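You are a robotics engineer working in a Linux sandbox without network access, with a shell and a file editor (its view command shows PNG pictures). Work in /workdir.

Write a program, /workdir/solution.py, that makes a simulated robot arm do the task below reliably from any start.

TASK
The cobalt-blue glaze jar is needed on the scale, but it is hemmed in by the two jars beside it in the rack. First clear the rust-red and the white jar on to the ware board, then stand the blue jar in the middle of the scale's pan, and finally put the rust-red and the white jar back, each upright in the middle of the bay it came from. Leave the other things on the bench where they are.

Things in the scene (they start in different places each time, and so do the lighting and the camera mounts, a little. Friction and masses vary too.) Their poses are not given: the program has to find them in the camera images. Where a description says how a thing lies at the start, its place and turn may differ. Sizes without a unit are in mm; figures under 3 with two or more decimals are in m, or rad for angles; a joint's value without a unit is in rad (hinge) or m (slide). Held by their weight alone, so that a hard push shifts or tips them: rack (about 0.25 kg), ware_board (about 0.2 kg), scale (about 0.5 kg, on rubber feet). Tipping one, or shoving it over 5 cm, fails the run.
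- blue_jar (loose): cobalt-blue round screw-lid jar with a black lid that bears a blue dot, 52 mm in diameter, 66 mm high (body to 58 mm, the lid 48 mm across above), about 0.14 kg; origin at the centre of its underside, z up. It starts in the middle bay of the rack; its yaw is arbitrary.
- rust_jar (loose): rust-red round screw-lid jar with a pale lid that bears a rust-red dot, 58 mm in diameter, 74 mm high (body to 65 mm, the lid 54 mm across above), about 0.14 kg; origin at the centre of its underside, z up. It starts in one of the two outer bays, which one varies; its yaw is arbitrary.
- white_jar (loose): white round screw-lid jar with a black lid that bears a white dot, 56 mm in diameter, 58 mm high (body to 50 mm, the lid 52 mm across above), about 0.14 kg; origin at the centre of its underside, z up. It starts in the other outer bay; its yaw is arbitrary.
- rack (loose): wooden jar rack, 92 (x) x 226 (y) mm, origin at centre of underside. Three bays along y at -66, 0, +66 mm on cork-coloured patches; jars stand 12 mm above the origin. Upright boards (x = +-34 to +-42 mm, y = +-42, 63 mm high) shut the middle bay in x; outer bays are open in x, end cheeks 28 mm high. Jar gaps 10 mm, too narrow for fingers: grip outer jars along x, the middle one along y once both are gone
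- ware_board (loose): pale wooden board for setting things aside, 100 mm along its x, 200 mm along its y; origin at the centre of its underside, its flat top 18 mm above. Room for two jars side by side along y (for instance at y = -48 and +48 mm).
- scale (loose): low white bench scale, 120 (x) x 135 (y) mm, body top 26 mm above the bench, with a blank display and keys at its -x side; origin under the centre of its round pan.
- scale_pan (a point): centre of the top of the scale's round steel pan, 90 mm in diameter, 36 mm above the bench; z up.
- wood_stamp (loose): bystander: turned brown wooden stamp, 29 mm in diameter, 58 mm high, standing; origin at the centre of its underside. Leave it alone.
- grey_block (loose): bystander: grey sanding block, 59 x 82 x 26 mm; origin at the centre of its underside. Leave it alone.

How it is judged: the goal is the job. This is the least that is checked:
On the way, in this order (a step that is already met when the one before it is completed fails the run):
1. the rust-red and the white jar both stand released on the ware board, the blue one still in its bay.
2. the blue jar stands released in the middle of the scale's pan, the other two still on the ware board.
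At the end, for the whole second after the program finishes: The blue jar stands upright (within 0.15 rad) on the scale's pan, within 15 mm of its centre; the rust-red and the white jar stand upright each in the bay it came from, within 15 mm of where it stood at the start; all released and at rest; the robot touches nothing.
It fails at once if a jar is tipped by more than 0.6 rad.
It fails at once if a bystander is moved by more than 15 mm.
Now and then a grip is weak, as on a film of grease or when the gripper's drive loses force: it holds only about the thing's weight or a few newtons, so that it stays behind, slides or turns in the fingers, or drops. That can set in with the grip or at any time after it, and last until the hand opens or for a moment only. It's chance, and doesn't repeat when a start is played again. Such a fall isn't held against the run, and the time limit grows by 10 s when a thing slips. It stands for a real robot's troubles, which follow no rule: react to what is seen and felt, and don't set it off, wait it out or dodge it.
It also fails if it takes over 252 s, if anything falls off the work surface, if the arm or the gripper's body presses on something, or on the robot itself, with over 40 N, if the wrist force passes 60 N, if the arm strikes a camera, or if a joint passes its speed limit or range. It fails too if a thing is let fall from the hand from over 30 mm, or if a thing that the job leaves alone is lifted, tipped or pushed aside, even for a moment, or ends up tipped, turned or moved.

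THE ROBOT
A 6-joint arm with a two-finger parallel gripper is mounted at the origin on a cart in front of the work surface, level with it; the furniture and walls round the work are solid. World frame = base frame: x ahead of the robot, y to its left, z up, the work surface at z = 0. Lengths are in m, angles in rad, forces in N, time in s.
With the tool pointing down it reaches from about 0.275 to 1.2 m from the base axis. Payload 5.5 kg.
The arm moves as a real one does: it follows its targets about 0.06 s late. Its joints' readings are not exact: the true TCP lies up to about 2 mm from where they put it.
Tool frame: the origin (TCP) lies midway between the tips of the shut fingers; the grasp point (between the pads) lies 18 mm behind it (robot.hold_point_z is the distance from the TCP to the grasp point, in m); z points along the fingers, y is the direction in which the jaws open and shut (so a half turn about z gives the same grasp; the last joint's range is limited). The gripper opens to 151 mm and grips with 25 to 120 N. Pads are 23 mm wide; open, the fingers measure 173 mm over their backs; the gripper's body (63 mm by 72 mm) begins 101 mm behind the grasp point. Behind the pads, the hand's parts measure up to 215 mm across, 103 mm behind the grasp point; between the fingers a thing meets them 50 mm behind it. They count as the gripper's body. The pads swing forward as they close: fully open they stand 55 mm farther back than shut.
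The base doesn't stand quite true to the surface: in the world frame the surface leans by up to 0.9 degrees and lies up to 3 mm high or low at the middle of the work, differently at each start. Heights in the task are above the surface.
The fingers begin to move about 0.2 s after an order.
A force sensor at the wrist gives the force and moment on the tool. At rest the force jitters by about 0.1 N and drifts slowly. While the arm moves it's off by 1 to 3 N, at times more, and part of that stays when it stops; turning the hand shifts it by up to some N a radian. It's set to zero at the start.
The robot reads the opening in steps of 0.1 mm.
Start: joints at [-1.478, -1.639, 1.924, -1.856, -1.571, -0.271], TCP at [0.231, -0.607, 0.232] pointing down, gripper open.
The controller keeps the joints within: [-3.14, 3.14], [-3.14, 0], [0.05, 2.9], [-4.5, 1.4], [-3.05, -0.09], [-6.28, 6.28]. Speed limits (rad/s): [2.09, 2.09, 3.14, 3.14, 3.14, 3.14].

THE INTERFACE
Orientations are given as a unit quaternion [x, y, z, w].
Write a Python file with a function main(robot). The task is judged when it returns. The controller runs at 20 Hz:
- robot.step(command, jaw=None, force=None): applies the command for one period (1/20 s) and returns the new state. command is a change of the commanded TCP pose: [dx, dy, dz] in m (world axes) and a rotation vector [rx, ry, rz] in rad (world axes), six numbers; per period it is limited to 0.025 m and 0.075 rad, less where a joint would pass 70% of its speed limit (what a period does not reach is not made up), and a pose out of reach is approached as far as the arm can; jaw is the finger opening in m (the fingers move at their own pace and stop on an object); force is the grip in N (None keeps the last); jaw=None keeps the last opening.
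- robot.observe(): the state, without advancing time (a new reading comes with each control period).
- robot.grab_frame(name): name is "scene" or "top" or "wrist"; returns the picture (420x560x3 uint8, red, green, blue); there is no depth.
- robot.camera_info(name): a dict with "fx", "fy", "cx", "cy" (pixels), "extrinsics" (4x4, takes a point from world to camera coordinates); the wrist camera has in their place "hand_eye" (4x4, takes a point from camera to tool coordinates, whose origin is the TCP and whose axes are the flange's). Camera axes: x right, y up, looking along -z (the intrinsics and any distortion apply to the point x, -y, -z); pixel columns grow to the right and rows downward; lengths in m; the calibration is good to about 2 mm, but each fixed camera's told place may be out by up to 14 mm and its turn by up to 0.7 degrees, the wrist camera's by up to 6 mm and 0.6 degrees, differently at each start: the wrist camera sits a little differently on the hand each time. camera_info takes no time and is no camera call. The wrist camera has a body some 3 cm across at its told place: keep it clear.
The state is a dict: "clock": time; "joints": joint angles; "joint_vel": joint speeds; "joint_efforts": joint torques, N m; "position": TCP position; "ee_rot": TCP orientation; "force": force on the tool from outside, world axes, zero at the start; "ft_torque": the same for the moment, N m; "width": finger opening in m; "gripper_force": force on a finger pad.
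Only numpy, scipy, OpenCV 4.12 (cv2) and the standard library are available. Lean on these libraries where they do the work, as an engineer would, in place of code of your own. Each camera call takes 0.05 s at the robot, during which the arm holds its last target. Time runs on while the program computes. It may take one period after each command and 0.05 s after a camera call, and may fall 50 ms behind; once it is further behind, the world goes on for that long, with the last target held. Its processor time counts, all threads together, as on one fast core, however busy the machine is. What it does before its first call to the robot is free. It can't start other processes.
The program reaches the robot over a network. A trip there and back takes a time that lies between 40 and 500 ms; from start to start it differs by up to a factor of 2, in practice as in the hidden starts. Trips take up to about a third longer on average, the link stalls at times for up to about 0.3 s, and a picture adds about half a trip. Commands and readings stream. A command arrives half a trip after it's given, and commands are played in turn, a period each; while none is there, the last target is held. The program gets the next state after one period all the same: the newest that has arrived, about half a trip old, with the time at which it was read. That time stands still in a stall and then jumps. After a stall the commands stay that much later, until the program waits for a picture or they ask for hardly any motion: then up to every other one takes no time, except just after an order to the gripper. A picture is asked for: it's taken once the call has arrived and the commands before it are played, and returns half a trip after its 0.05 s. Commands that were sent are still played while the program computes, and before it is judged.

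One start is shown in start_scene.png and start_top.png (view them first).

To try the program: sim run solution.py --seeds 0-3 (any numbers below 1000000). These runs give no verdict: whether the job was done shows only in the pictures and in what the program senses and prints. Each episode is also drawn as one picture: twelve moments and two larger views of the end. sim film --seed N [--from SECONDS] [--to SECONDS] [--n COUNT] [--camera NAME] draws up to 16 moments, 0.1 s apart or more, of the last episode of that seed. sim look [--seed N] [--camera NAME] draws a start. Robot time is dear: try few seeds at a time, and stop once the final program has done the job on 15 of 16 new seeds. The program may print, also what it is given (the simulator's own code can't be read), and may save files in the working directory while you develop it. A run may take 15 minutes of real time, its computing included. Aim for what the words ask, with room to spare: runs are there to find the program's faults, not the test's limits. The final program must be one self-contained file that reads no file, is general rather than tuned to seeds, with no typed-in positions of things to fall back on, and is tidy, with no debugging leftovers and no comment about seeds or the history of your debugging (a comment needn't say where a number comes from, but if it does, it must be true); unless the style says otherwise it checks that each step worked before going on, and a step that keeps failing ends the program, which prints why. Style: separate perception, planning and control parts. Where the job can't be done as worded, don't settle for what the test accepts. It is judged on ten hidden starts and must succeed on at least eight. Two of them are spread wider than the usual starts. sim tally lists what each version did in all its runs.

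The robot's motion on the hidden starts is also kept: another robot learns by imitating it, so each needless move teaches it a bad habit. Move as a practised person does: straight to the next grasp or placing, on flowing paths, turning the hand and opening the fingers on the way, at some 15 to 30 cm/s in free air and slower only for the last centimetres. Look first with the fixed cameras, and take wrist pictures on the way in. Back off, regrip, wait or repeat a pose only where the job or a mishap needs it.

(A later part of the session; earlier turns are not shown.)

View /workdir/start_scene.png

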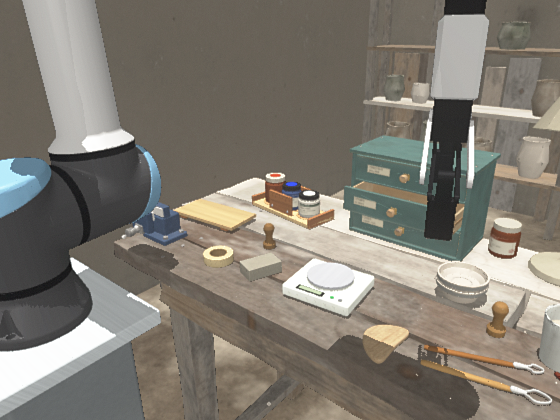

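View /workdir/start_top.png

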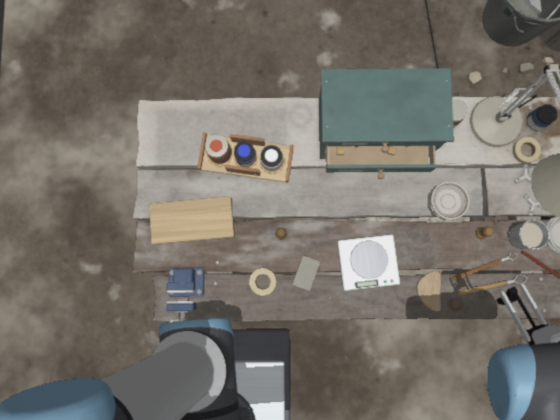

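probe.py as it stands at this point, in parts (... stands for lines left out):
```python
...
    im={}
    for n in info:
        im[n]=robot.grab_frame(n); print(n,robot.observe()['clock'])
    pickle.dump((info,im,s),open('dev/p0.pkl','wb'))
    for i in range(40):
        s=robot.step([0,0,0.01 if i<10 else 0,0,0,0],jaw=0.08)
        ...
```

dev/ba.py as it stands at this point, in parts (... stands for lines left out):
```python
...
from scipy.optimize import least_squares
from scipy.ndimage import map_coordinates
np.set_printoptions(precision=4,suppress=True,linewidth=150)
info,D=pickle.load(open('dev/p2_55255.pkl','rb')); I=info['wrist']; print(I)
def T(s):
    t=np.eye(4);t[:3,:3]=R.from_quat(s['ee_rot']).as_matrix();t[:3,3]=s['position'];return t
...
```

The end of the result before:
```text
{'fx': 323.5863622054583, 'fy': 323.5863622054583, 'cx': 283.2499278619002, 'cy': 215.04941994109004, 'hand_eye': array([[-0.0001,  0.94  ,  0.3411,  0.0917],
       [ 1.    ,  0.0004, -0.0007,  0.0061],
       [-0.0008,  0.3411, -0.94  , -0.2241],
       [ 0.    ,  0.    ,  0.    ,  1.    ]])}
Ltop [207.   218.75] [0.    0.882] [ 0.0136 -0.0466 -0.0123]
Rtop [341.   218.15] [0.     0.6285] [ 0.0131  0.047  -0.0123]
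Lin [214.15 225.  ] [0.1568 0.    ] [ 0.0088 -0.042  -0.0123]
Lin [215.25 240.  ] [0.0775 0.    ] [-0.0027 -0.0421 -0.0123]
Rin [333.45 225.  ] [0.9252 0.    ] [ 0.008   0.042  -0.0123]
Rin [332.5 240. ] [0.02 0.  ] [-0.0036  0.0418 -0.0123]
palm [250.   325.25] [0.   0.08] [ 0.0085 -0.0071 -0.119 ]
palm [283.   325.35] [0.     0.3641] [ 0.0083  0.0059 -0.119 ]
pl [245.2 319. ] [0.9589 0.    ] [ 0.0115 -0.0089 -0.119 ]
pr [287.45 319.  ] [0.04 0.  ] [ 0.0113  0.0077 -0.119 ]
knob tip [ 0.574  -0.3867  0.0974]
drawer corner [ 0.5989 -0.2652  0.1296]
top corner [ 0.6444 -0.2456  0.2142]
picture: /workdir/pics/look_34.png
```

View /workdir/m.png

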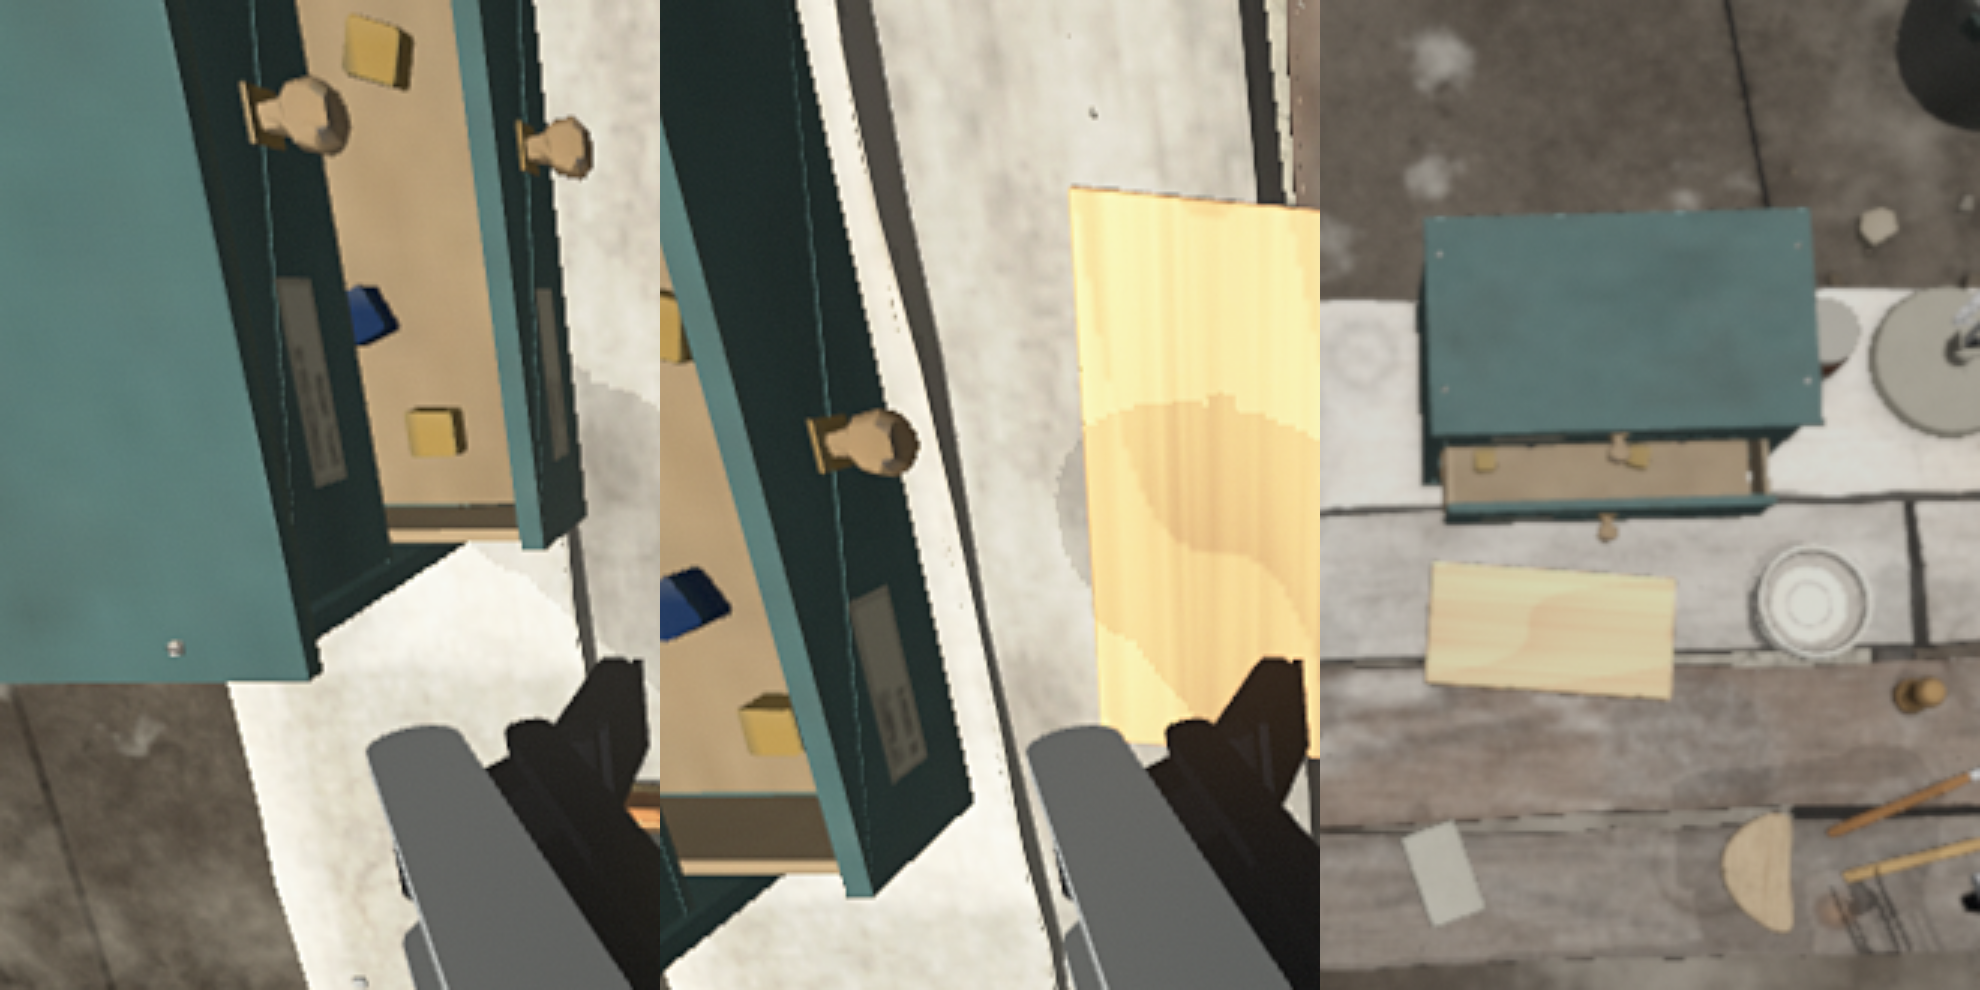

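```bash
cd /workdir; cat > solution.py <<'E'
"""Clear the two outer jars to the ware board, weigh the blue jar, put the two back.

Parts: perception (pictures -> Scene), planning (Scene -> hand poses and paths),
control (Arm) and the job that ties them together. Units are m, rad, N and s.
The tool always points down, so a hand pose is (x, y, z, yaw of the tool's x axis).
"""
from dataclasses import dataclass

import cv2
import numpy as np
from scipy.linalg import block_diag
from scipy.optimize import least_squares
from scipy.spatial.transform import Rotation


@dataclass(frozen=True)
class Jar:
    name: str
    radius: float
    height: float
    dot_colour: tuple  # RGB weights that tell its dot from other things
    dot_edge: tuple    # RGB weights that fall sharply from the dot to the lid


BLUE = Jar("blue jar", 0.026, 0.066, (-0.5, -0.5, 1), (0, 0, 1))
RUST = Jar("rust-red jar", 0.029, 0.074, (1, -2, 1), (0, -1, 0))
WHITE = Jar("white jar", 0.028, 0.058, (0, 1, 0), (0, 1, 0))
JARS = (BLUE, RUST, WHITE)
DOT_RADIUS = 0.015
LID_STEP = 0.004  # a lid is this much less across than its jar

BAY_PITCH, RACK_FLOOR, RACK_TOP, RACK_SIZE = 0.066, 0.012, 0.063, (0.092, 0.226)
BOARD_TOP, BOARD_SIZE = 0.018, (0.100, 0.200)
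SCALE_TOP, SCALE_SIZE = 0.026, (0.120, 0.135)
PAN_TOP, PAN_RADIUS = 0.036, 0.045
STAMP_TOP, STAMP_RADIUS = 0.058, 0.015
CHEST_TOP, DRAWER_HEIGHT, KNOB_RADIUS = 0.215, 0.10, 0.014

OPENING, GRIP_FORCE = 0.080, 25.0
PAD_HALF_WIDTH, FINGER_THICKNESS = 0.0115, 0.011
LINK_HALF_WIDTH, LINK_OVERHANG, LINK_LENGTH = 0.033, 0.031, 0.0793
PERIOD = 0.05


class JobError(Exception):
    """The job cannot go on."""


class Mishap(Exception):
    """A step went wrong and can be tried again."""


def rot2(angle):
    c, s = np.cos(angle), np.sin(angle)
    return np.array([[c, -s], [s, c]])


def heading(angle):
    return np.array([np.cos(angle), np.sin(angle)])


def nearest_half_turn(angle, reference):
    """The angle, give or take half turns, that is closest to the reference."""
    return angle + np.pi * np.round((reference - angle) / np.pi)


def grid(*axes):
    return np.stack(np.meshgrid(*axes, indexing="ij"), -1).reshape(-1, len(axes))


def pad_setback(width):
    """How far behind the TCP the fingertips stand at this opening."""
    return LINK_LENGTH - np.sqrt(LINK_LENGTH ** 2 - (width / 2) ** 2)


# ======================================================================================
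# Perception
# ======================================================================================

class Camera:
    """A pinhole camera; pose takes camera coordinates to those of the points."""

    def __init__(self, info, pose):
        self.focal = np.array([info["fx"], -info["fy"]])
        self.centre = np.array([info["cx"], info["cy"]])
        self.axes, self.origin = pose[:3, :3], pose[:3, 3]

    def project(self, points):
        local = (points - self.origin) @ self.axes
        return self.centre + self.focal * local[..., :2] / np.maximum(-local[..., 2:], 0.01)


class Plan:
    """A picture redrawn to scale on a level plane; rows run along x, columns along y."""

    def __init__(self, image, camera, centre, half_size, height, cell):
        self.cell = cell
        self.corner = np.asarray(centre) - half_size
        rows, cols = (2 * np.broadcast_to(half_size, 2) / cell).astype(int)
        cells = np.float32([[0, 0], [rows, 0], [rows, cols], [0, cols]])
        pixels = camera.project(np.c_[self.place(cells), np.full(4, height)])
        warp = cv2.getPerspectiveTransform(np.float32(pixels), cells[:, ::-1].copy())
        self.image = np.float32(cv2.warpPerspective(image, warp, (cols, rows)))

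    def place(self, cells):
        return self.corner + self.cell * np.asarray(cells)

    def peak(self, score):
        _, best, _, (col, row) = cv2.minMaxLoc(score)
        return self.place((row, col)), best


def channel(image, weights):
    return cv2.transform(np.asarray(image, np.float32), np.float32([weights]))


def gradients(values):
    """Slopes per pixel along the columns and along the rows."""
    return (cv2.Sobel(values, cv2.CV_32F, 1, 0, scale=1 / 8),
            cv2.Sobel(values, cv2.CV_32F, 0, 1, scale=1 / 8))


def circle(radius, count=48):
    """An outline: points and their outward normals."""
    angles = np.linspace(0, 2 * np.pi, count, endpoint=False)
    normals = np.c_[heading(angles).T, np.zeros(count)]
    return radius * normals, normals


def rectangle(size, count=16):
    sides = np.array([[1, 0, 0], [0, 1, 0], [-1, 0, 0], [0, -1, 0]], float)
    normals = np.repeat(sides, count, axis=0)
    along = np.tile(np.linspace(-0.85, 0.85, count), 4)[:, None] * np.cross(normals, (0, 0, 1))
    return (normals + along) * np.r_[size, 0] / 2, normals


def gripper_outline(width):
    """Edges of the open fingertips and of the palm that the wrist camera sees, in the tool frame."""
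    gap, z = width / 2 + 0.0007, -pad_setback(width)
    rows = [(0.0124, y, -0.1295, 1, 0, 0) for y in np.linspace(-0.006, 0.006, 8)]
    for side in (-1, 1):
        rows += [(x, side * gap, z, 0, -side, 0) for x in np.linspace(-0.008, 0.008, 8)]
        rows += [(PAD_HALF_WIDTH, side * (gap + y), z, 1, 0, 0) for y in np.linspace(0.002, 0.007, 6)]
    return np.hsplit(np.array(rows), 2)


def find_dot(image, camera, jar, near, reach, height):
    """Where the jar's dot is, if it lies at this height: an even disc in an even ring."""
    plan = Plan(image, camera, near, reach + 0.025, height, 0.0015)
    values = channel(plan.image, jar.dot_colour)
    radii = plan.cell * np.hypot(*np.mgrid[-15:16, -15:16])
    score = 0
    for sign, zone in ((1, radii < 0.0125), (-1, (radii > 0.018) & (radii < 0.0215))):
        kernel = np.float32(zone / zone.sum())
        mean = cv2.filter2D(values, -1, kernel)
        spread = np.sqrt(np.maximum(cv2.filter2D(values ** 2, -1, kernel) - mean ** 2, 0))
        score = score + sign * mean - (0.5 if sign > 0 else 1.5) * spread
    place, best = plan.peak(score)
    return place if best > (60 if jar is WHITE else 30) else None


def find_outline(plan, values, outline, yaws, full_slope):
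    """Place, yaw and score (0 to 1) of the outline across which the values fall outwards.

    A negative full_slope asks for values that rise outwards.
    """
    slope_y, slope_x = (np.clip(g / full_slope, -1, 1) for g in gradients(values))
    points, normals = (part[:, :2] for part in outline)
    half = int(np.linalg.norm(points, axis=1).max() / plan.cell) + 2
    results = []
    for yaw in yaws:
        cells = tuple((np.rint(points @ rot2(yaw).T / plan.cell).astype(int) + half).T)
        score = 0
        for slope, weights in zip((slope_x, slope_y), rot2(yaw) @ normals.T):
            kernel = np.zeros((2 * half + 1,) * 2, np.float32)
            np.add.at(kernel, cells, -weights / len(points))
            score = score + cv2.filter2D(slope, -1, kernel, borderType=cv2.BORDER_CONSTANT)
        place, best = plan.peak(score)
        results.append((place, yaw, best))
    return max(results, key=lambda result: result[2])


class Survey:
    """What one picture from the top camera shows. All places share that camera's error."""

    REACH = ((0.55, -0.10), (0.32, 0.52))  # centre and half size of the stretch of bench searched
    BOARD_COLOUR = (0.5, 0.5, -1)

    def __init__(self, image, info):
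        self.image = image
        self.camera = Camera(info, np.linalg.inv(info["extrinsics"]))
        self.jars = self._find_jars()
        self.board, self.board_yaw = self._find_slab("ware board", BOARD_SIZE, BOARD_TOP, self.BOARD_COLOUR)
        self.pan = self._find_pan()
        self.stamps = self._find_stamps()
        self.chest_top = self._find_chest(CHEST_TOP, 0.03)
        self.chest = self._find_chest(DRAWER_HEIGHT, 0.006)
        front = self.chest[self.chest[:, 0] < self.chest[:, 0].min() + 0.015]
        self.knob = np.array([front[:, 0].min() - KNOB_RADIUS, (front[:, 1].min() + front[:, 1].max()) / 2])

    def _plan(self, height, cell):
        return Plan(self.image, self.camera, *self.REACH, height, cell)

    def _find_jars(self):
        found = {}
        for jar in JARS:
            area = self.REACH if jar is BLUE else (found[BLUE], BAY_PITCH + 0.01)
            found[jar] = find_dot(self.image, self.camera, jar, *area, RACK_FLOOR + jar.height)
            if found[jar] is None:
                raise JobError(f"the top camera does not show the {jar.name}")
        if np.linalg.norm((found[RUST] + found[WHITE]) / 2 - found[BLUE]) > 0.015:
            raise JobError("the jars do not stand in a row with the blue one in the middle")
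        return found

    def _find_slab(self, name, size, height, colour):
        plan = self._plan(height, 0.005)
        yaws = np.radians(np.arange(-90, 90, 5))
        place, yaw, _ = find_outline(plan, channel(plan.image, colour), rectangle(size), yaws, 14)
        plan = Plan(self.image, self.camera, place, 0.13, height, 0.002)
        yaws = yaw + np.radians(np.arange(-4, 5))
        place, yaw, score = find_outline(plan, channel(plan.image, colour), rectangle(size), yaws, 10)
        if score < 0.5:
            raise JobError(f"the top camera does not show the {name}")
        return place, yaw

    def _find_pan(self):
        scale, _ = self._find_slab("scale", SCALE_SIZE, SCALE_TOP, (0, 0, 1))
        plan = Plan(self.image, self.camera, scale, PAN_RADIUS + 0.018, PAN_TOP, 0.0015)
        return find_outline(plan, channel(plan.image, (0, 1, 0)), circle(PAN_RADIUS), [0], -2)[0]

    def _find_stamps(self):
        """Small brown things, any of which may be the wooden stamp."""
        plan = self._plan(STAMP_TOP / 2, 0.003)
        brown = cv2.inRange(cv2.cvtColor(plan.image, cv2.COLOR_RGB2HSV), (20, 0.42, 40), (48, 1, 190))
        _, _, stats, centres = cv2.connectedComponentsWithStats(brown)
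        sizes = stats[:, 2:4] * plan.cell
        places = plan.place(centres[(sizes.min(1) > 0.018) & (sizes.max(1) < 0.05), ::-1])
        return [p for p in places if min(np.linalg.norm(p - q) for q in self.jars.values()) > 0.06]

    def _find_chest(self, height, least_width):
        """Hull of the green drawer chest's parts that are wider than least_width."""
        plan = Plan(self.image, self.camera, self.REACH[0], 0.5, height, 0.003)
        green = cv2.inRange(cv2.cvtColor(plan.image, cv2.COLOR_RGB2HSV), (125, 0.13, 20), (200, 1, 255))
        green = cv2.morphologyEx(green, cv2.MORPH_OPEN, np.ones((int(least_width / plan.cell) | 1,) * 2))
        count, labels, stats, _ = cv2.connectedComponentsWithStats(cv2.dilate(green, np.ones((15, 5))))
        if count < 2:
            raise JobError("the top camera does not show the drawer chest")
        chest = (labels == 1 + np.argmax(stats[1:, cv2.CC_STAT_AREA])) & (green > 0)
        return plan.place(cv2.convexHull(np.argwhere(chest).astype(np.int32))[:, 0])


class Estimate:
    """Named vectors with a joint Gaussian error, refined as in an iterated Kalman filter."""

    def __init__(self):
        self.mean, self.cov, self.slots = np.zeros(0), np.zeros((0, 0)), {}

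    def __getitem__(self, key):
        return self.mean[self.slots[key]]

    def set(self, key, value, sigma):
        """Starts a vector afresh, independent of all others."""
        if key not in self.slots:
            self.slots[key] = len(self.mean) + np.arange(len(value))
            self.mean = np.r_[self.mean, value]
            self.cov = block_diag(self.cov, np.eye(len(value)))
        slot = self.slots[key]
        self.mean[slot] = value
        self.cov[slot, :] = self.cov[:, slot] = 0
        self.cov[slot, slot] = np.square(sigma)

    def covariance(self, key):
        return self.cov[np.ix_(self.slots[key], self.slots[key])]

    def update(self, keys, residuals):
        """Takes in a measurement: residuals(*vectors), in units of its noise."""
        slot = np.concatenate([self.slots[key] for key in keys])
        cuts = np.cumsum([len(self.slots[key]) for key in keys])[:-1]
        root = np.linalg.cholesky(self.cov[np.ix_(slot, slot)])
        fit = least_squares(lambda u: np.r_[u, residuals(*np.split(self.mean[slot] + root @ u, cuts))],
                            np.zeros(len(slot)), method="lm", ftol=1e-2, xtol=1e-2)
        gain = np.linalg.solve(root, self.cov[slot]).T
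        self.mean = self.mean + gain @ fit.x
        self.cov = self.cov + gain @ (np.linalg.inv(fit.jac.T @ fit.jac) - np.eye(len(slot))) @ gain.T


@dataclass
class View:
    """A wrist picture, with the tool's pose (4x4) and the finger opening when it was taken."""
    image: np.ndarray
    tool: np.ndarray
    width: float


@dataclass
class Trace:
    """Edge pixels found for some points of an outline."""
    used: np.ndarray
    pixels: np.ndarray
    normals: np.ndarray

    def misfit(self, camera, points):
        return np.sum((camera.project(points[self.used]) - self.pixels) * self.normals, axis=1)


def sample(values, pixels, mode=cv2.INTER_LINEAR):
    return cv2.remap(values, np.float32(pixels), None, mode)


def trace_outline(values, camera, points, normals, reach, full_slope, clear=None):
    """Finds the edge, falling along the normals, within reach (m) of the expected outline.

    Only points on non-zero pixels of clear are used. None if too little of the edge is found.
    """
    pixels = camera.project(points)
    clear = np.ones(values.shape, np.uint8) if clear is None else clear
    used = np.flatnonzero(sample(clear, pixels[None], cv2.INTER_NEAREST))
    if len(used) < 0.45 * len(points):
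        return None
    points, pixels = points[used], pixels[used]
    across = camera.project(points + 1e-4 * normals[used]) - pixels
    across /= np.linalg.norm(across, axis=1, keepdims=True)

    sight = points.mean(0) - camera.origin
    moves = np.array([(1, 0, 0), (0, 1, 0), sight / np.linalg.norm(sight)])
    flow = np.array([camera.project(points + 1e-4 * move) - pixels for move in moves]) / 1e-4
    steps = np.arange(-reach, reach + 1e-6, 0.0015)
    trials = pixels + np.tensordot(grid(steps, steps, [-0.007, 0, 0.007]), flow, 1)
    slope = sample(cv2.merge(gradients(values)), trials)
    fall = -(slope[..., 0] * across[:, 0] + slope[..., 1] * across[:, 1])
    start = trials[np.tanh(np.maximum(fall, 0) / full_slope).sum(1).argmax()]

    offsets = np.arange(-3, 3.01, 0.125)
    profiles = sample(cv2.GaussianBlur(values, (0, 0), 0.7),
                      start[:, None] + offsets[:, None] * across[:, None], cv2.INTER_CUBIC)
    fall = profiles[:, :-8] - profiles[:, 8:]
    crest = np.maximum(fall - 0.6 * fall.max(1, keepdims=True), 1e-9)
    edge = start + across * (crest @ offsets[4:-4] / crest.sum(1))[:, None]

    design, shift = np.sum(flow * across, axis=2).T / 1000, np.sum((edge - pixels) * across, axis=1)
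    guess = np.linalg.lstsq(design, np.sum((start - pixels) * across, axis=1), rcond=None)[0]
    fit = least_squares(lambda x: design @ x - shift, guess, lambda x: design.copy(),
                        loss="soft_l1", f_scale=0.3, ftol=1e-2)
    good = (np.abs(fit.fun) < 1.2) & (fall.max(1) > 0.3 * full_slope)
    if good.sum() < max(0.6 * len(used), 0.35 * len(normals)):
        return None
    return Trace(used[good], edge[good], across[good])


class Scene:
    """Where things are, together with the wrist camera's true mount and the bench's lean.

    Jars, "board" and "pan" are (x, y, height above the bench of their top, yaw).
    """

    EDGE_NOISE = 0.5  # pixels
    LOOKS = {"board": (rectangle(BOARD_SIZE), Survey.BOARD_COLOUR, 14),
             "pan": (circle(PAN_RADIUS, 64), (0, 1.5, -0.5), 8),
             **{jar: (circle(DOT_RADIUS), jar.dot_edge, 25) for jar in JARS}}

    def __init__(self, survey, wrist_info):
        self.survey, self.wrist_info = survey, wrist_info
        self.mount_checks = 0
        self.est = est = Estimate()
        est.set("mount", np.zeros(6), [0.003] * 3 + [0.005] * 3)
        est.set("bench", np.zeros(3), [0.003, 0.008, 0.008])
        est.set("top shift", np.zeros(2), 0.010)
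        seen = {jar: (*survey.jars[jar], RACK_FLOOR + jar.height, 0) for jar in JARS}
        seen["board"] = (*survey.board, BOARD_TOP, survey.board_yaw)
        seen["pan"] = (*survey.pan, PAN_TOP, 0)
        for key, pose in seen.items():
            est.set(key, pose, [0.1, 0.1, 0.0002, 0.02])
            est.update([key, "top shift"], lambda thing, shift: (thing[:2] - shift - pose[:2]) / 0.003)

    def place(self, key):
        return self.est[key][:2]

    def from_survey(self, places):
        return np.reshape(places, (-1, 2)) + self.est["top shift"]

    def bench_terms(self, place):
        return np.r_[1, place[:2] - np.array(Survey.REACH[0])]

    def bench_z(self, place):
        return self.est["bench"] @ self.bench_terms(place)

    def top_z(self, key):
        return self.bench_z(self.place(key)) + self.est[key][2]

    def rise_doubt(self, start, end):
        """Standard error of the bench's rise from one place to another."""
        terms = self.bench_terms(end) - self.bench_terms(start)
        return np.sqrt(terms @ self.est.covariance("bench") @ terms)

    def note_rise(self, start, end, rise):
        """Takes in the bench's rise from one place to another, as found by touch."""
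        terms = self.bench_terms(end) - self.bench_terms(start)
        self.est.update(["bench"], lambda bench: (terms @ bench - rise) / 0.0004)

    def note_jar(self, jar, place, level, place_doubt=0.003, level_doubt=0.0002):
        self.est.set(jar, (*place, level + jar.height, 0), [place_doubt, place_doubt, level_doubt, 0.02])

    def camera(self, tool, mount=None):
        mount = self.est["mount"] if mount is None else mount
        hand_eye = np.array(self.wrist_info["hand_eye"])
        hand_eye[:3, 3] += mount[:3]
        hand_eye[:3, :3] = cv2.Rodrigues(mount[3:])[0] @ hand_eye[:3, :3]
        return Camera(self.wrist_info, tool @ hand_eye)

    def observe(self, view, keys, held=None):
        """Refines those of the things that the wrist picture shows, and returns them."""
        if self.mount_checks < 2 and view.width > OPENING - 0.002:
            self._observe_gripper(view)
        return [key for key in keys if self._observe_thing(view, key, held)]

    def held_dot(self, view, jar, expected):
        """The dot of the jar in the hand: (x, y, z, turn about the jaw axis) in the tool frame, or None."""
        camera = self.camera(np.eye(4))
        (points, normals), colour, full_slope = self.LOOKS[jar]
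        for z in expected[2] + np.array([0, 0.02, 0.04]):
            place = find_dot(view.image, camera, jar, expected[:2], 0.03, z)
            if place is None or abs(place[1]) > 0.006:
                continue
            trace = trace_outline(channel(view.image, colour), camera, points + (*place, z), normals,
                                  0.003, full_slope)
            if trace:
                return least_squares(
                    lambda dot: trace.misfit(camera, Rotation.from_rotvec((0, dot[3], 0)).apply(points) + dot[:3]),
                    (*place, z, 0), method="lm", ftol=1e-3).x
        return None

    def refind(self, view, jar, near):
        """Searches a wrist picture for a jar whose place and footing are unknown."""
        camera = self.camera(view.tool)
        for level in (BOARD_TOP, RACK_TOP):
            place = find_dot(view.image, camera, jar, near, 0.2, self.bench_z(near) + level + jar.height)
            if place is not None:
                self.note_jar(jar, place, level, 0.01, 0.02)
                if self.observe(view, [jar]):
                    return True
        return False

    def _in_world(self, points, pose, bench):
        flat = points[:, :2] @ rot2(pose[3]).T + pose[:2]
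        return np.column_stack([flat, bench[0] + (flat - Survey.REACH[0]) @ bench[1:] + pose[2]])

    def _observe_gripper(self, view):
        points, normals = gripper_outline(view.width)
        darkness = -np.minimum(channel(view.image, (0, 1, 0)), 140)
        trace = trace_outline(darkness, self.camera(np.eye(4)), points, normals, 0.009, 12)
        if trace:
            self.mount_checks += 1
            self.est.update(["mount"], lambda mount: trace.misfit(self.camera(np.eye(4), mount), points))

    def _observe_thing(self, view, key, held):
        est = self.est
        (points, normals), colour, full_slope = self.LOOKS[key]
        camera = self.camera(view.tool)
        reach = np.clip(3 * np.sqrt(est.covariance(key)[0, 0]), 0.009, 0.03)
        trace = trace_outline(channel(view.image, colour), camera, self._in_world(points, est[key], est["bench"]),
                              Rotation.from_rotvec((0, 0, est[key][3])).apply(normals),
                              reach, full_slope, self._clear_pixels(view, camera, key, held))
        if trace is None:
            return False

        def residuals(pose, mount, bench, bias):
            outline = self._in_world(points, pose, bench) + bias[:3]
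            return (trace.misfit(self.camera(view.tool, mount), outline) + bias[3]) / self.EDGE_NOISE

        est.set("bias", np.zeros(4), [0.0003] * 3 + [0.25])  # of the arm's reading (m) and of the edge (pixels)
        est.update([key, "mount", "bench", "bias"], residuals)
        return True

    def _clear_pixels(self, view, camera, key, held):
        """Mask of the pixels at which neither the hand nor another jar can hide the thing."""
        gap, tip = view.width / 2, -pad_setback(view.width)
        pads, links = np.array([-1, 1]) * PAD_HALF_WIDTH, np.array([-1, 1]) * LINK_HALF_WIDTH
        solids = [grid(links, (-0.04, 0.04), (-0.135, -0.19))]
        for side in np.array([(1, -1, 1), (1, 1, 1)]):
            solids.append(side * grid(pads, (gap, gap + FINGER_THICKNESS), (tip, tip - 0.045)))
            solids.append(side * np.r_[grid(links, (gap, gap + LINK_OVERHANG), [tip - 0.04]),
                                       grid(links, (0.008, 0.04), [-0.135])])
        if held:
            rim = circle(held.radius + 0.002, 16)[0]
            solids.append(np.r_[rim - (0, 0, 0.045), rim + (0, 0, held.height - 0.04)])
        solids = [solid @ view.tool[:3, :3].T + view.tool[:3, 3] for solid in solids]
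        for jar in set(JARS) - {key, held}:
            rim = circle(jar.radius, 16)[0] + (*self.place(jar), self.top_z(jar))
            solids.append(np.r_[rim, rim - (0, 0, np.clip(self.top_z(jar) - self.top_z(key), 0, jar.height))])
        clear = np.ones(view.image.shape[:2], np.uint8)
        for solid in solids:
            cv2.fillConvexPoly(clear, cv2.convexHull(np.int32(camera.project(solid))), 0)
        return cv2.erode(clear, np.ones((9, 9)), borderValue=0)


# ======================================================================================
# Planning
# ======================================================================================

CRUISE_SPEED, ACCELERATION, TURN_SPEED = 0.28, 0.7, 1.2
HEADROOM = 0.03      # under the hand or its load when it passes over something
SIDE_ROOM = 0.012    # wanted beside the hand
GRIP_DEPTH = 0.040   # of the fingertips below a jar's top
LOWEST_TIPS = 0.031  # above the bench: clear of the board, the scale's body and the sanding block


def distance_to_hull(points, hull):
    """Distance of points from a convex polygon; negative inside it."""
    edges = np.roll(hull, -1, axis=0) - hull
    arms = points[..., None, :] - hull
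    share = np.clip(np.sum(arms * edges, axis=-1) / np.sum(edges ** 2, axis=-1), 0, 1)
    distance = np.linalg.norm(arms - share[..., None] * edges, axis=-1).min(-1)
    side = edges[:, 0] * arms[..., 1] - edges[:, 1] * arms[..., 0]
    return np.where((side > 0).all(-1) | (side < 0).all(-1), -distance, distance)


def room_round_box(places, yaws, half_size, discs):
    """Least gap between a box, at each place and yaw, and discs given as rows (x, y, radius)."""
    arms = discs[:, :2] - np.reshape(places, (-1, 1, 2))
    c, s = np.reshape(heading(yaws), (2, -1, 1))
    local = np.stack([c * arms[..., 0] + s * arms[..., 1], c * arms[..., 1] - s * arms[..., 0]], -1)
    outside = np.abs(local) - half_size
    gaps = np.linalg.norm(np.maximum(outside, 0), axis=-1) + np.minimum(outside.max(-1), 0) - discs[:, 2]
    return gaps.min(-1, initial=np.inf)


def bezier(start, control, end, count):
    t = np.linspace(0, 1, count)[:, None]
    return (1 - t) ** 2 * np.array(start) + 2 * t * (1 - t) * np.array(control) + t ** 2 * np.array(end)


def arc_length(points):
    return np.r_[0, np.cumsum(np.linalg.norm(np.diff(points, axis=0), axis=1))]


def resample(points, knots, at):
    return np.column_stack([np.interp(at, knots, column) for column in points.T])


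def timed(path, gentle_end):
    """One pose a period along the path, within the speed and acceleration limits."""
    weights = np.array([1, 1, 1, CRUISE_SPEED / TURN_SPEED])
    knots = arc_length(path * weights)
    if knots[-1] < 1e-4:
        return path[-1:]
    s, ds = np.linspace(0, knots[-1], int(knots[-1] / 0.002) + 5, retstep=True)
    path = resample(path, knots, s)
    bend = np.linalg.norm(np.gradient(np.gradient(path[:, :3], ds, axis=0), ds, axis=0), axis=1)
    limit = np.minimum(CRUISE_SPEED, np.sqrt(1.5 * ACCELERATION / (bend + 1e-6)))
    if gentle_end:
        limit = np.minimum(limit, 0.025 + 4 * (s[-1] - s))
    limit[[0, -1]] = 0
    speed = np.sqrt(np.min(limit ** 2 + 2 * ACCELERATION * np.abs(s[:, None] - s), axis=1))
    times = np.r_[0, np.cumsum(2 * ds / (speed[1:] + speed[:-1]))]
    return resample(path, times, np.linspace(0, times[-1], int(times[-1] / PERIOD) + 2)[1:])


class Planner:
    """Chooses hand poses and paths that keep clear of the things in the scene."""

    def __init__(self, scene):
        self.scene = scene
        self.note_rack()

    def note_rack(self):
        """Takes the rack's pose from the three jars that stand in it."""
        places = {jar: self.scene.place(jar) for jar in JARS}
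        row = places[RUST] - places[WHITE]
        row /= np.linalg.norm(row)
        self.rack = np.mean(list(places.values()), axis=0)
        self.row_yaw = np.arctan2(row[1], row[0])
        self.bays = {RUST: self.rack + BAY_PITCH * row, WHITE: self.rack - BAY_PITCH * row}

    def rack_side(self, yaw):
        """The yaw for the outer bays that is nearest to this one and keeps the camera off the chest."""
        near = nearest_half_turn(self.row_yaw, yaw)
        if all(self._camera_room(bay, near) > SIDE_ROOM for bay in self.bays.values()):
            return near
        return near - np.copysign(np.pi, near - yaw)

    def board_spot(self, direction):
        """The one of the board's two spots that lies towards the direction."""
        along = heading(self.scene.est["board"][3] + np.pi / 2)
        return self.scene.place("board") + np.copysign(0.05, along @ direction) * along

    def grasp(self, jar, yaw):
        """The pose in which to grip the jar, turned as little as may be from yaw."""
        place = self.scene.place(jar)
        along, across = np.abs(rot2(-self.row_yaw) @ (place - self.rack))
        if along < RACK_SIZE[1] / 2 and across < 0.02:
            square = self.row_yaw + (np.pi / 2 if along < BAY_PITCH / 2 else 0)
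            yaw = nearest_half_turn(square, yaw)
        tips = max(self.scene.top_z(jar) - GRIP_DEPTH, self.scene.bench_z(place) + LOWEST_TIPS)
        return np.r_[place, tips - pad_setback(2 * jar.radius), self.roomy_yaw(jar, place, yaw)]

    def roomy_yaw(self, jar, place, yaw):
        """The yaw nearest to the given one at which the open hand has room round the jar."""
        turns = np.radians(np.arange(-180, 181, 3))
        yaws = yaw + turns
        things = self._things(jar)
        fingers = (PAD_HALF_WIDTH, OPENING / 2 + FINGER_THICKNESS)
        room = np.min([room_round_box(place, yaws, fingers, things) + 0.004,
                       self._chest_room(place, yaws), self._camera_room(place, yaws) + 0.01], axis=0)
        return yaws[np.argmax(np.minimum(room, SIDE_ROOM) - 0.002 * np.abs(turns))]

    def path(self, start, goal, jar=None, hang=None, gentle_end=False):
        """Up, across and down in one sweep. jar is carried, its bottom hang below the TCP."""
        track = self._ground_track(start, goal)
        s = arc_length(track[:, :2])
        if s[-1] < 0.012 and abs(goal[3] - start[3]) < 0.2:
            above = np.r_[goal[:2], start[2], goal[3]] if goal[2] < start[2] else np.r_[start[:2], goal[2], start[3]]
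            return timed(bezier(start, 0.7 * above + 0.3 * min(start, goal, key=lambda p: p[2]), goal, 30), gentle_end)

        things = self._things(jar)
        passed = np.linalg.norm(things[:, None, :2] - track[:, :2], axis=2).min(1) < things[:, 2] + 0.06
        tallest = self.scene.bench_z(goal) + things[passed, 3].max(initial=STAMP_TOP)
        level = tallest + HEADROOM + (hang if jar else -pad_setback(OPENING))
        up, down = max(level, start[2]), max(level, goal[2])
        corner = min(0.09 / max(s[-1], 1e-3), 0.5)
        profile = np.vstack([  # (share of the track, height)
            (0, start[2]),
            bezier((0, max(up - 0.04, start[2])), (0, up), (corner, up + corner * (down - up)), 30),
            np.linspace((corner, up + corner * (down - up)), (1 - corner, down - corner * (down - up)), 60),
            bezier((1 - corner, down - corner * (down - up)), (1, down), (1, max(down - 0.04, goal[2])), 30),
            (1, goal[2])])
        flat = resample(track, np.linspace(0, 1, len(track)), profile[:, 0])
        return timed(np.c_[flat[:, :2], profile[:, 1], flat[:, 2]], gentle_end)

    def _ground_track(self, start, goal):
        """(x, y, yaw) from start to goal, bowed towards the robot no more than the chest requires."""
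        ends = np.array([start, goal])[:, [0, 1, 3]]
        end_room = self._chest_room(ends[:, :2], ends[:, 2]) - 0.002
        best, best_spare = None, -np.inf
        for bow in np.arange(0, 0.3, 0.02):
            track = bezier(ends[0], ends.mean(0) - (bow, 0, 0), ends[1], 121)
            probes = track[::5]
            s = arc_length(probes[:, :2])
            wanted = np.minimum(0.03, np.minimum(end_room[0] + 0.1 * s, end_room[1] + 0.1 * (s[-1] - s)))
            spare = np.min(self._chest_room(probes[:, :2], probes[:, 2]) - wanted)
            if spare > best_spare + 0.001:
                best, best_spare = track, spare
            if spare >= 0:
                break
        return best

    def _things(self, but):
        """Standing things as rows (x, y, radius, height): jars, stamps and the rack's upright boards."""
        scene = self.scene
        boards = grid(np.linspace(-0.038, 0.038, 9), (-0.038, 0.038)) @ rot2(self.row_yaw).T + self.rack
        rows = [(*place, 0.005, RACK_TOP) for place in boards]
        rows += [(*place, STAMP_RADIUS, STAMP_TOP) for place in scene.from_survey(scene.survey.stamps)]
        rows += [(*scene.place(jar), jar.radius, scene.est[jar][2]) for jar in JARS if jar is not but]
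        return np.array(rows)

    def _chest_room(self, places, yaws):
        hull = self.scene.from_survey(self.scene.survey.chest)
        loop = np.r_[hull, hull[:1]]
        s = arc_length(loop)
        rim = resample(loop, s, np.r_[s, np.arange(0, s[-1], 0.01)])
        knob = self.scene.from_survey(self.scene.survey.knob)
        discs = np.r_[np.c_[rim, np.zeros(len(rim))], np.c_[knob, KNOB_RADIUS]]
        return room_round_box(places, yaws, (LINK_HALF_WIDTH, OPENING / 2 + LINK_OVERHANG), discs)

    def _camera_room(self, place, yaws):
        cameras = place + self.scene.wrist_info["hand_eye"][0][3] * heading(yaws).T
        return distance_to_hull(cameras, self.scene.from_survey(self.scene.survey.chest_top)) - 0.015


# ======================================================================================
# Control
# ======================================================================================

class Arm:
    """Streams poses to the robot and watches the readings, which come back late."""

    TOUCH_FORCE, BUMP_FORCE = 4.0, 15.0
    MOST_PRESS = 0.0015  # how far the target may lie below the last reading while feeling for a surface

    def __init__(self, robot):
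        self.robot = robot
        self.state = robot.observe()
        x_axis = Rotation.from_quat(self.state["ee_rot"]).apply((1, 0, 0))
        self.pose = np.r_[self.state["position"], np.arctan2(x_axis[1], x_axis[0])]
        self.velocity = np.zeros(4)  # per period
        self.jaw = OPENING
        self.held = None

    def step(self, pose=None):
        self.velocity = np.zeros(4) if pose is None else pose - self.pose
        self.pose = self.pose + self.velocity
        command = [*self.velocity[:3], 0, 0, self.velocity[3]]
        self.state = self.robot.step(command, jaw=self.jaw, force=GRIP_FORCE)

    def look(self, settle=2):
        for _ in range(settle):
            self.step()
        image = self.robot.grab_frame("wrist")
        self.state = self.robot.observe()
        tool = np.eye(4)
        tool[:3, :3] = Rotation.from_quat(self.state["ee_rot"]).as_matrix()
        tool[:3, 3] = self.state["position"]
        return View(np.float32(image), tool, self.state["width"])

    def follow(self, poses):
        """Moves along the poses; a Mishap if the hand meets something or loses its jar."""
        rest = np.array(self.state["force"])
        for pose in poses:
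            self.step(pose)
            force = np.array(self.state["force"])
            if min(np.linalg.norm(force), np.linalg.norm(force - rest)) > self.BUMP_FORCE:
                self._give_way()
                raise Mishap("the hand met something on its way")
            if self.held and not self.holds(self.held):
                self._brake()
                raise Mishap("it slipped out of the fingers")

    def holds(self, jar):
        return -LID_STEP - 0.005 < self.state["width"] - 2 * jar.radius < 0.004

    def grip(self, jar):
        """Closes on the jar and returns a picture taken while waiting for the result."""
        self.jaw = 2 * jar.radius - 0.02
        view = self.look(settle=8)
        if not self._fingers_done(lambda: self.holds(jar) and self.state["gripper_force"] > 0.5 * GRIP_FORCE):
            raise Mishap(f"the grip is poor ({1000 * self.state['width']:.0f} mm, {self.state['gripper_force']:.0f} N)")
        self.held = jar
        return view

    def release(self):
        """Opens the hand and returns a picture taken while waiting for the result."""
        self.jaw, self.held = OPENING, None
        view = self.look(settle=7)
        if not self._fingers_done(lambda: self.state["width"] > OPENING - 0.006):
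            raise JobError("the hand does not open")
        return view

    def set_down(self, poses, search):
        """Lowers the jar along the poses, then by up to search more. The TCP height at touch, or None."""
        hanging = self.state["force"][2]
        floor = poses[-1][2] - search
        for count in range(len(poses) + 100):
            if count < len(poses):
                self.step(poses[count])
            else:
                z = max(self.pose[2] - 0.0004, self.state["position"][2] - self.MOST_PRESS, floor)
                self.step(np.r_[self.pose[:2], min(z, self.pose[2]), self.pose[3]])
            height = self.state["position"][2]
            if self.state["force"][2] - hanging > self.TOUCH_FORCE:
                self._give_way()
                return height
            if not self.holds(self.held):
                self._brake()
                raise Mishap("it slipped out of the fingers")
            if height < floor + 0.0002:
                break
        return None

    def _fingers_done(self, done):
        for _ in range(12):
            if done():
                return True
            self.step()
        return False

    def _brake(self):
        velocity = self.velocity
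        for share in (0.8, 0.6, 0.4, 0.2):
            self.step(self.pose + share * np.r_[velocity[:2], max(velocity[2], 0), velocity[3]])

    def _give_way(self):
        """Takes the target back to where the hand was last reported to be."""
        target = np.r_[self.state["position"], self.pose[3]]
        for pose in np.linspace(self.pose, target, int(np.linalg.norm(target - self.pose) / 0.015) + 2)[1:]:
            self.step(pose)


# ======================================================================================
# The job
# ======================================================================================

@dataclass
class Hold:
    """How a jar sits in the hand."""
    origin: np.ndarray  # where it was picked up
    dot: np.ndarray     # see Scene.held_dot
    hang: float         # of its bottom below the TCP
    doubt: float        # standard error of hang


class Job:
    ATTEMPTS = 4
    HOVER = 0.035  # of a jar above its footing when the last picture is taken

    def __init__(self, robot):
        self.robot = robot
        self.arm = Arm(robot)
        survey = Survey(robot.grab_frame("top"), robot.camera_info("top"))
        self.scene = Scene(survey, robot.camera_info("wrist"))
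        self.planner = Planner(self.scene)

    def run(self):
        arm, scene, planner = self.arm, self.scene, self.planner
        side = planner.rack_side(arm.pose[3])
        ahead = heading(side)  # the camera's side of the hand, where it sees best
        first, second = sorted((RUST, WHITE), key=lambda jar: scene.place(jar) @ ahead)
        self.approach(first, side)

        self.transfer(first, lambda: planner.board_spot(-ahead), BOARD_TOP, 0.012, pick_yaw=side)
        self.transfer(second, lambda: planner.board_spot(ahead), BOARD_TOP, 0.012, pick_yaw=side)
        self.transfer(BLUE, lambda: scene.place("pan"), PAN_TOP, 0.006)
        for jar in sorted((RUST, WHITE), key=lambda jar: np.linalg.norm(scene.place(jar) - arm.pose[:2])):
            self.transfer(jar, lambda: planner.bays[jar], RACK_FLOOR, 0.006, pick_yaw=side, place_yaw=side)
        self.move(arm.pose + (0, 0, GRIP_DEPTH + HEADROOM, 0))

    def move(self, goal, **how):
        self.arm.follow(self.planner.path(self.arm.pose, goal, **how))

    def approach(self, jar, yaw):
        """Comes in above the first jar and measures the rack from there."""
        scene = self.scene
        self.move(np.r_[scene.place(jar), RACK_FLOOR + RUST.height + HEADROOM, yaw])
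        seen = set()
        for _ in range(self.ATTEMPTS):
            seen.update(scene.observe(self.arm.look(), [*JARS, "board", "pan"]))
            if seen >= set(JARS):
                self.planner.note_rack()
                return
            self.move(np.r_[(self.arm.pose[:2] + scene.place(BLUE)) / 2, self.arm.pose[2] + 0.02, yaw])
        raise JobError("the wrist camera does not show the three jars in the rack")

    def transfer(self, jar, target, level, tolerance, pick_yaw=None, place_yaw=None):
        """Stands the jar at target(), level above the bench, trying again after a mishap."""
        scene = self.scene
        for _ in range(self.ATTEMPTS):
            try:
                self.place(jar, self.pick(jar, pick_yaw), target, level, place_yaw)
            except Mishap as mishap:
                print(f"{jar.name}: {mishap}")
                self.recover(jar)
            miss = np.linalg.norm(scene.place(jar) - target())
            print(f"{jar.name}: stands {1000 * miss:.1f} mm from its target")
            if miss < tolerance and abs(scene.est[jar][2] - jar.height - level) < 0.008:
                return
        raise JobError(f"the {jar.name} is not in its place after {self.ATTEMPTS} attempts")

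    def pick(self, jar, yaw):
        arm, scene = self.arm, self.scene
        self.move(self.planner.grasp(jar, arm.pose[3] if yaw is None else yaw), gentle_end=True)
        view = arm.grip(jar)
        scene.observe(view, [other for other in JARS if other is not jar], held=jar)
        top = view.tool[2, 3] - scene.top_z(jar)
        dot = scene.held_dot(view, jar, np.array([0, 0, top]))
        if dot is None or abs(dot[0]) > 0.008:
            raise Mishap("it does not sit between the pads")
        return Hold(scene.place(jar), dot, top + jar.height, np.sqrt(scene.est.covariance(jar)[2, 2]))

    def place(self, jar, hold, target, level, yaw):
        arm, scene, planner = self.arm, self.scene, self.planner
        yaw = planner.roomy_yaw(jar, target(), arm.pose[3] if yaw is None else yaw)

        def pose_over(gap):
            place = target()
            return np.r_[place - hold.dot[0] * heading(yaw), scene.bench_z(place) + level + hold.hang + gap, yaw]

        self.move(pose_over(self.HOVER), jar=jar, hang=hold.hang)
        view = arm.look()
        scene.observe(view, ["board", "pan"], held=jar)
        self.check_hold(view, jar, hold)

        doubt = np.hypot(hold.doubt, scene.rise_doubt(hold.origin, target()))
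        gap = max(2 * doubt - 0.0025, -0.0007)  # a well-known surface is met with a light press
        touch = arm.set_down(planner.path(arm.pose, pose_over(gap), gentle_end=True), gap + 3 * doubt + 0.003)
        if touch is not None and hold.doubt < 0.0005:
            rise = touch - hold.hang - level - scene.bench_z(hold.origin)
            if abs(touch - pose_over(0)[2]) < 3 * doubt + 0.001:
                scene.note_rise(hold.origin, target(), rise)
        scene.note_jar(jar, target(), level)
        if not scene.observe(arm.release(), [jar]):
            raise Mishap("it is not seen where it was set down")

    def check_hold(self, view, jar, hold):
        """Corrects the hold if the jar has moved in the fingers."""
        dot = self.scene.held_dot(view, jar, hold.dot)
        if dot is None:
            hold.doubt = 0.012
        elif np.linalg.norm(np.diff(self.scene.camera(np.eye(4)).project(np.array([dot[:3], hold.dot[:3]])), axis=0)) > 0.8:
            print(f"{jar.name}: has slid {1000 * (dot[2] - hold.dot[2]):.0f} mm in the fingers")
            hold.hang += dot[2] - hold.dot[2]
            hold.dot, hold.doubt = dot, np.hypot(hold.doubt, 0.002)

    def recover(self, jar):
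        """Frees the hand and finds the jar again."""
        arm, scene = self.arm, self.scene
        near = np.array(arm.state["position"][:2])
        arm.jaw, arm.held = OPENING, None
        for height in (0.13, 0.2):
            self.move(np.r_[near, height, arm.pose[3]])
            if scene.refind(arm.look(), jar, near):
                return
        raise JobError(f"the {jar.name} is not seen standing anywhere")


def main(robot):
    cv2.setNumThreads(1)
    try:
        Job(robot).run()
        print("Done.")
    except (JobError, Mishap) as error:
        print(f"Stopped: {error}.")
E
cat > dev/toptest.py <<'E'
import sys,pickle,time; sys.path.insert(0,'.')
from solution import *
cv2.setNumThreads(1)
info,_,_=pickle.load(open('dev/p0.pkl','rb'))
O=[]
for i in list(range(1,9))+list(range(11,35)):
    im=cv2.imread(f'pics/look_{i}.png'); t=time.process_time()
    try: s=Survey(im[...,::-1].copy(),info['top'])
    except JobError as e: print(i,e); O.append(im[50:330,110:470]); continue
    t=time.process_time()-t
    def dr(p,z,c): cv2.polylines(im,[np.int32(s.camera.project(np.c_[p,np.full(len(p),z)])*16)],True,c,1,cv2.LINE_AA,4)
    for j in JARS: dr(circle(.015)[0][:,:2]+s.jars[j],j.height+.012,(0,255,0))
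    dr(rectangle(BOARD_SIZE)[0][:,:2]@rot2(s.board_yaw).T+s.board,.018,(255,0,0)); dr(circle(.045)[0][:,:2]+s.pan,.036,(0,0,255))
    dr(s.chest,.1,(0,255,255)); dr(s.chest_top,.215,(255,0,255)); dr(circle(.014)[0][:,:2]+s.knob,.1,(0,255,255))
    for p in s.stamps: dr(circle(.02)[0][:,:2]+p,.03,(255,255,0))
    O.append(im[50:330,110:470])
print(t)
while len(O)<35: O.append(O[0]*0)
cv2.imwrite('m.png',np.vstack([np.hstack(O[k:k+5]) for k in range(0,35,5)]))
info,D=pickle.load(open('dev/p2_55255.pkl','rb'))
np.set_printoptions(precision=4,suppress=True,linewidth=170)
sc=Scene(Survey(D[0][1],info['top']),info['wrist'])
for i in (10,13,14,15,17,16,5,6,7,8,9):
    s=D[i][2];T=np.eye(4);T[:3,:3]=Rotation.from_quat(s['ee_rot']).as_matrix();T[:3,3]=s['position']
    v=View(np.float32(D[i][1]),T,s['width']); h=RUST if s['width']<.07 else None; t=time.process_time()
    r=sc.observe(v,[k for k in (*JARS,'board','pan') if k is not h],h)
    print(i,round(time.process_time()-t,2),[getattr(k,'name',k) for k in r],sc.est['mount'],sc.est['bench'],sc.place(BLUE),sc.place('pan'),sc.est['board'],sc.rise_doubt(sc.place(BLUE),sc.place('board')))
    if h: print('   held',sc.held_dot(v,h,np.array([0,0,-.05])))
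E
OMP_NUM_THREADS=1 python3 dev/toptest.py
```

View /workdir/m.png

```text
Traceback (most recent call last):
  File "/workdir/dev/toptest.py", line 8, in <module>
    try: s=Survey(im[...,::-1].copy(),info['top'])
           ~~~~~~^^^^^^^^^^^^^^^^^^^^^^^^^^^^^^^^^
  File "/workdir/solution.py", line 192, in __init__
    self.jars = self._find_jars()
                ~~~~~~~~~~~~~~~^^
  File "/workdir/solution.py", line 208, in _find_jars
    found[jar] = find_dot(self.image, self.camera, jar, *area, RACK_FLOOR + jar.height)
                 ~~~~~~~~^^^^^^^^^^^^^^^^^^^^^^^^^^^^^^^^^^^^^^^^^^^^^^^^^^^^^^^^^^^^^^
  File "/workdir/solution.py", line 149, in find_dot
    plan = Plan(image, camera, near, reach + 0.025, height, 0.0015)
                                     ~~~~~~^~~~~~~
TypeError: can only concatenate tuple (not "float") to tuple
```

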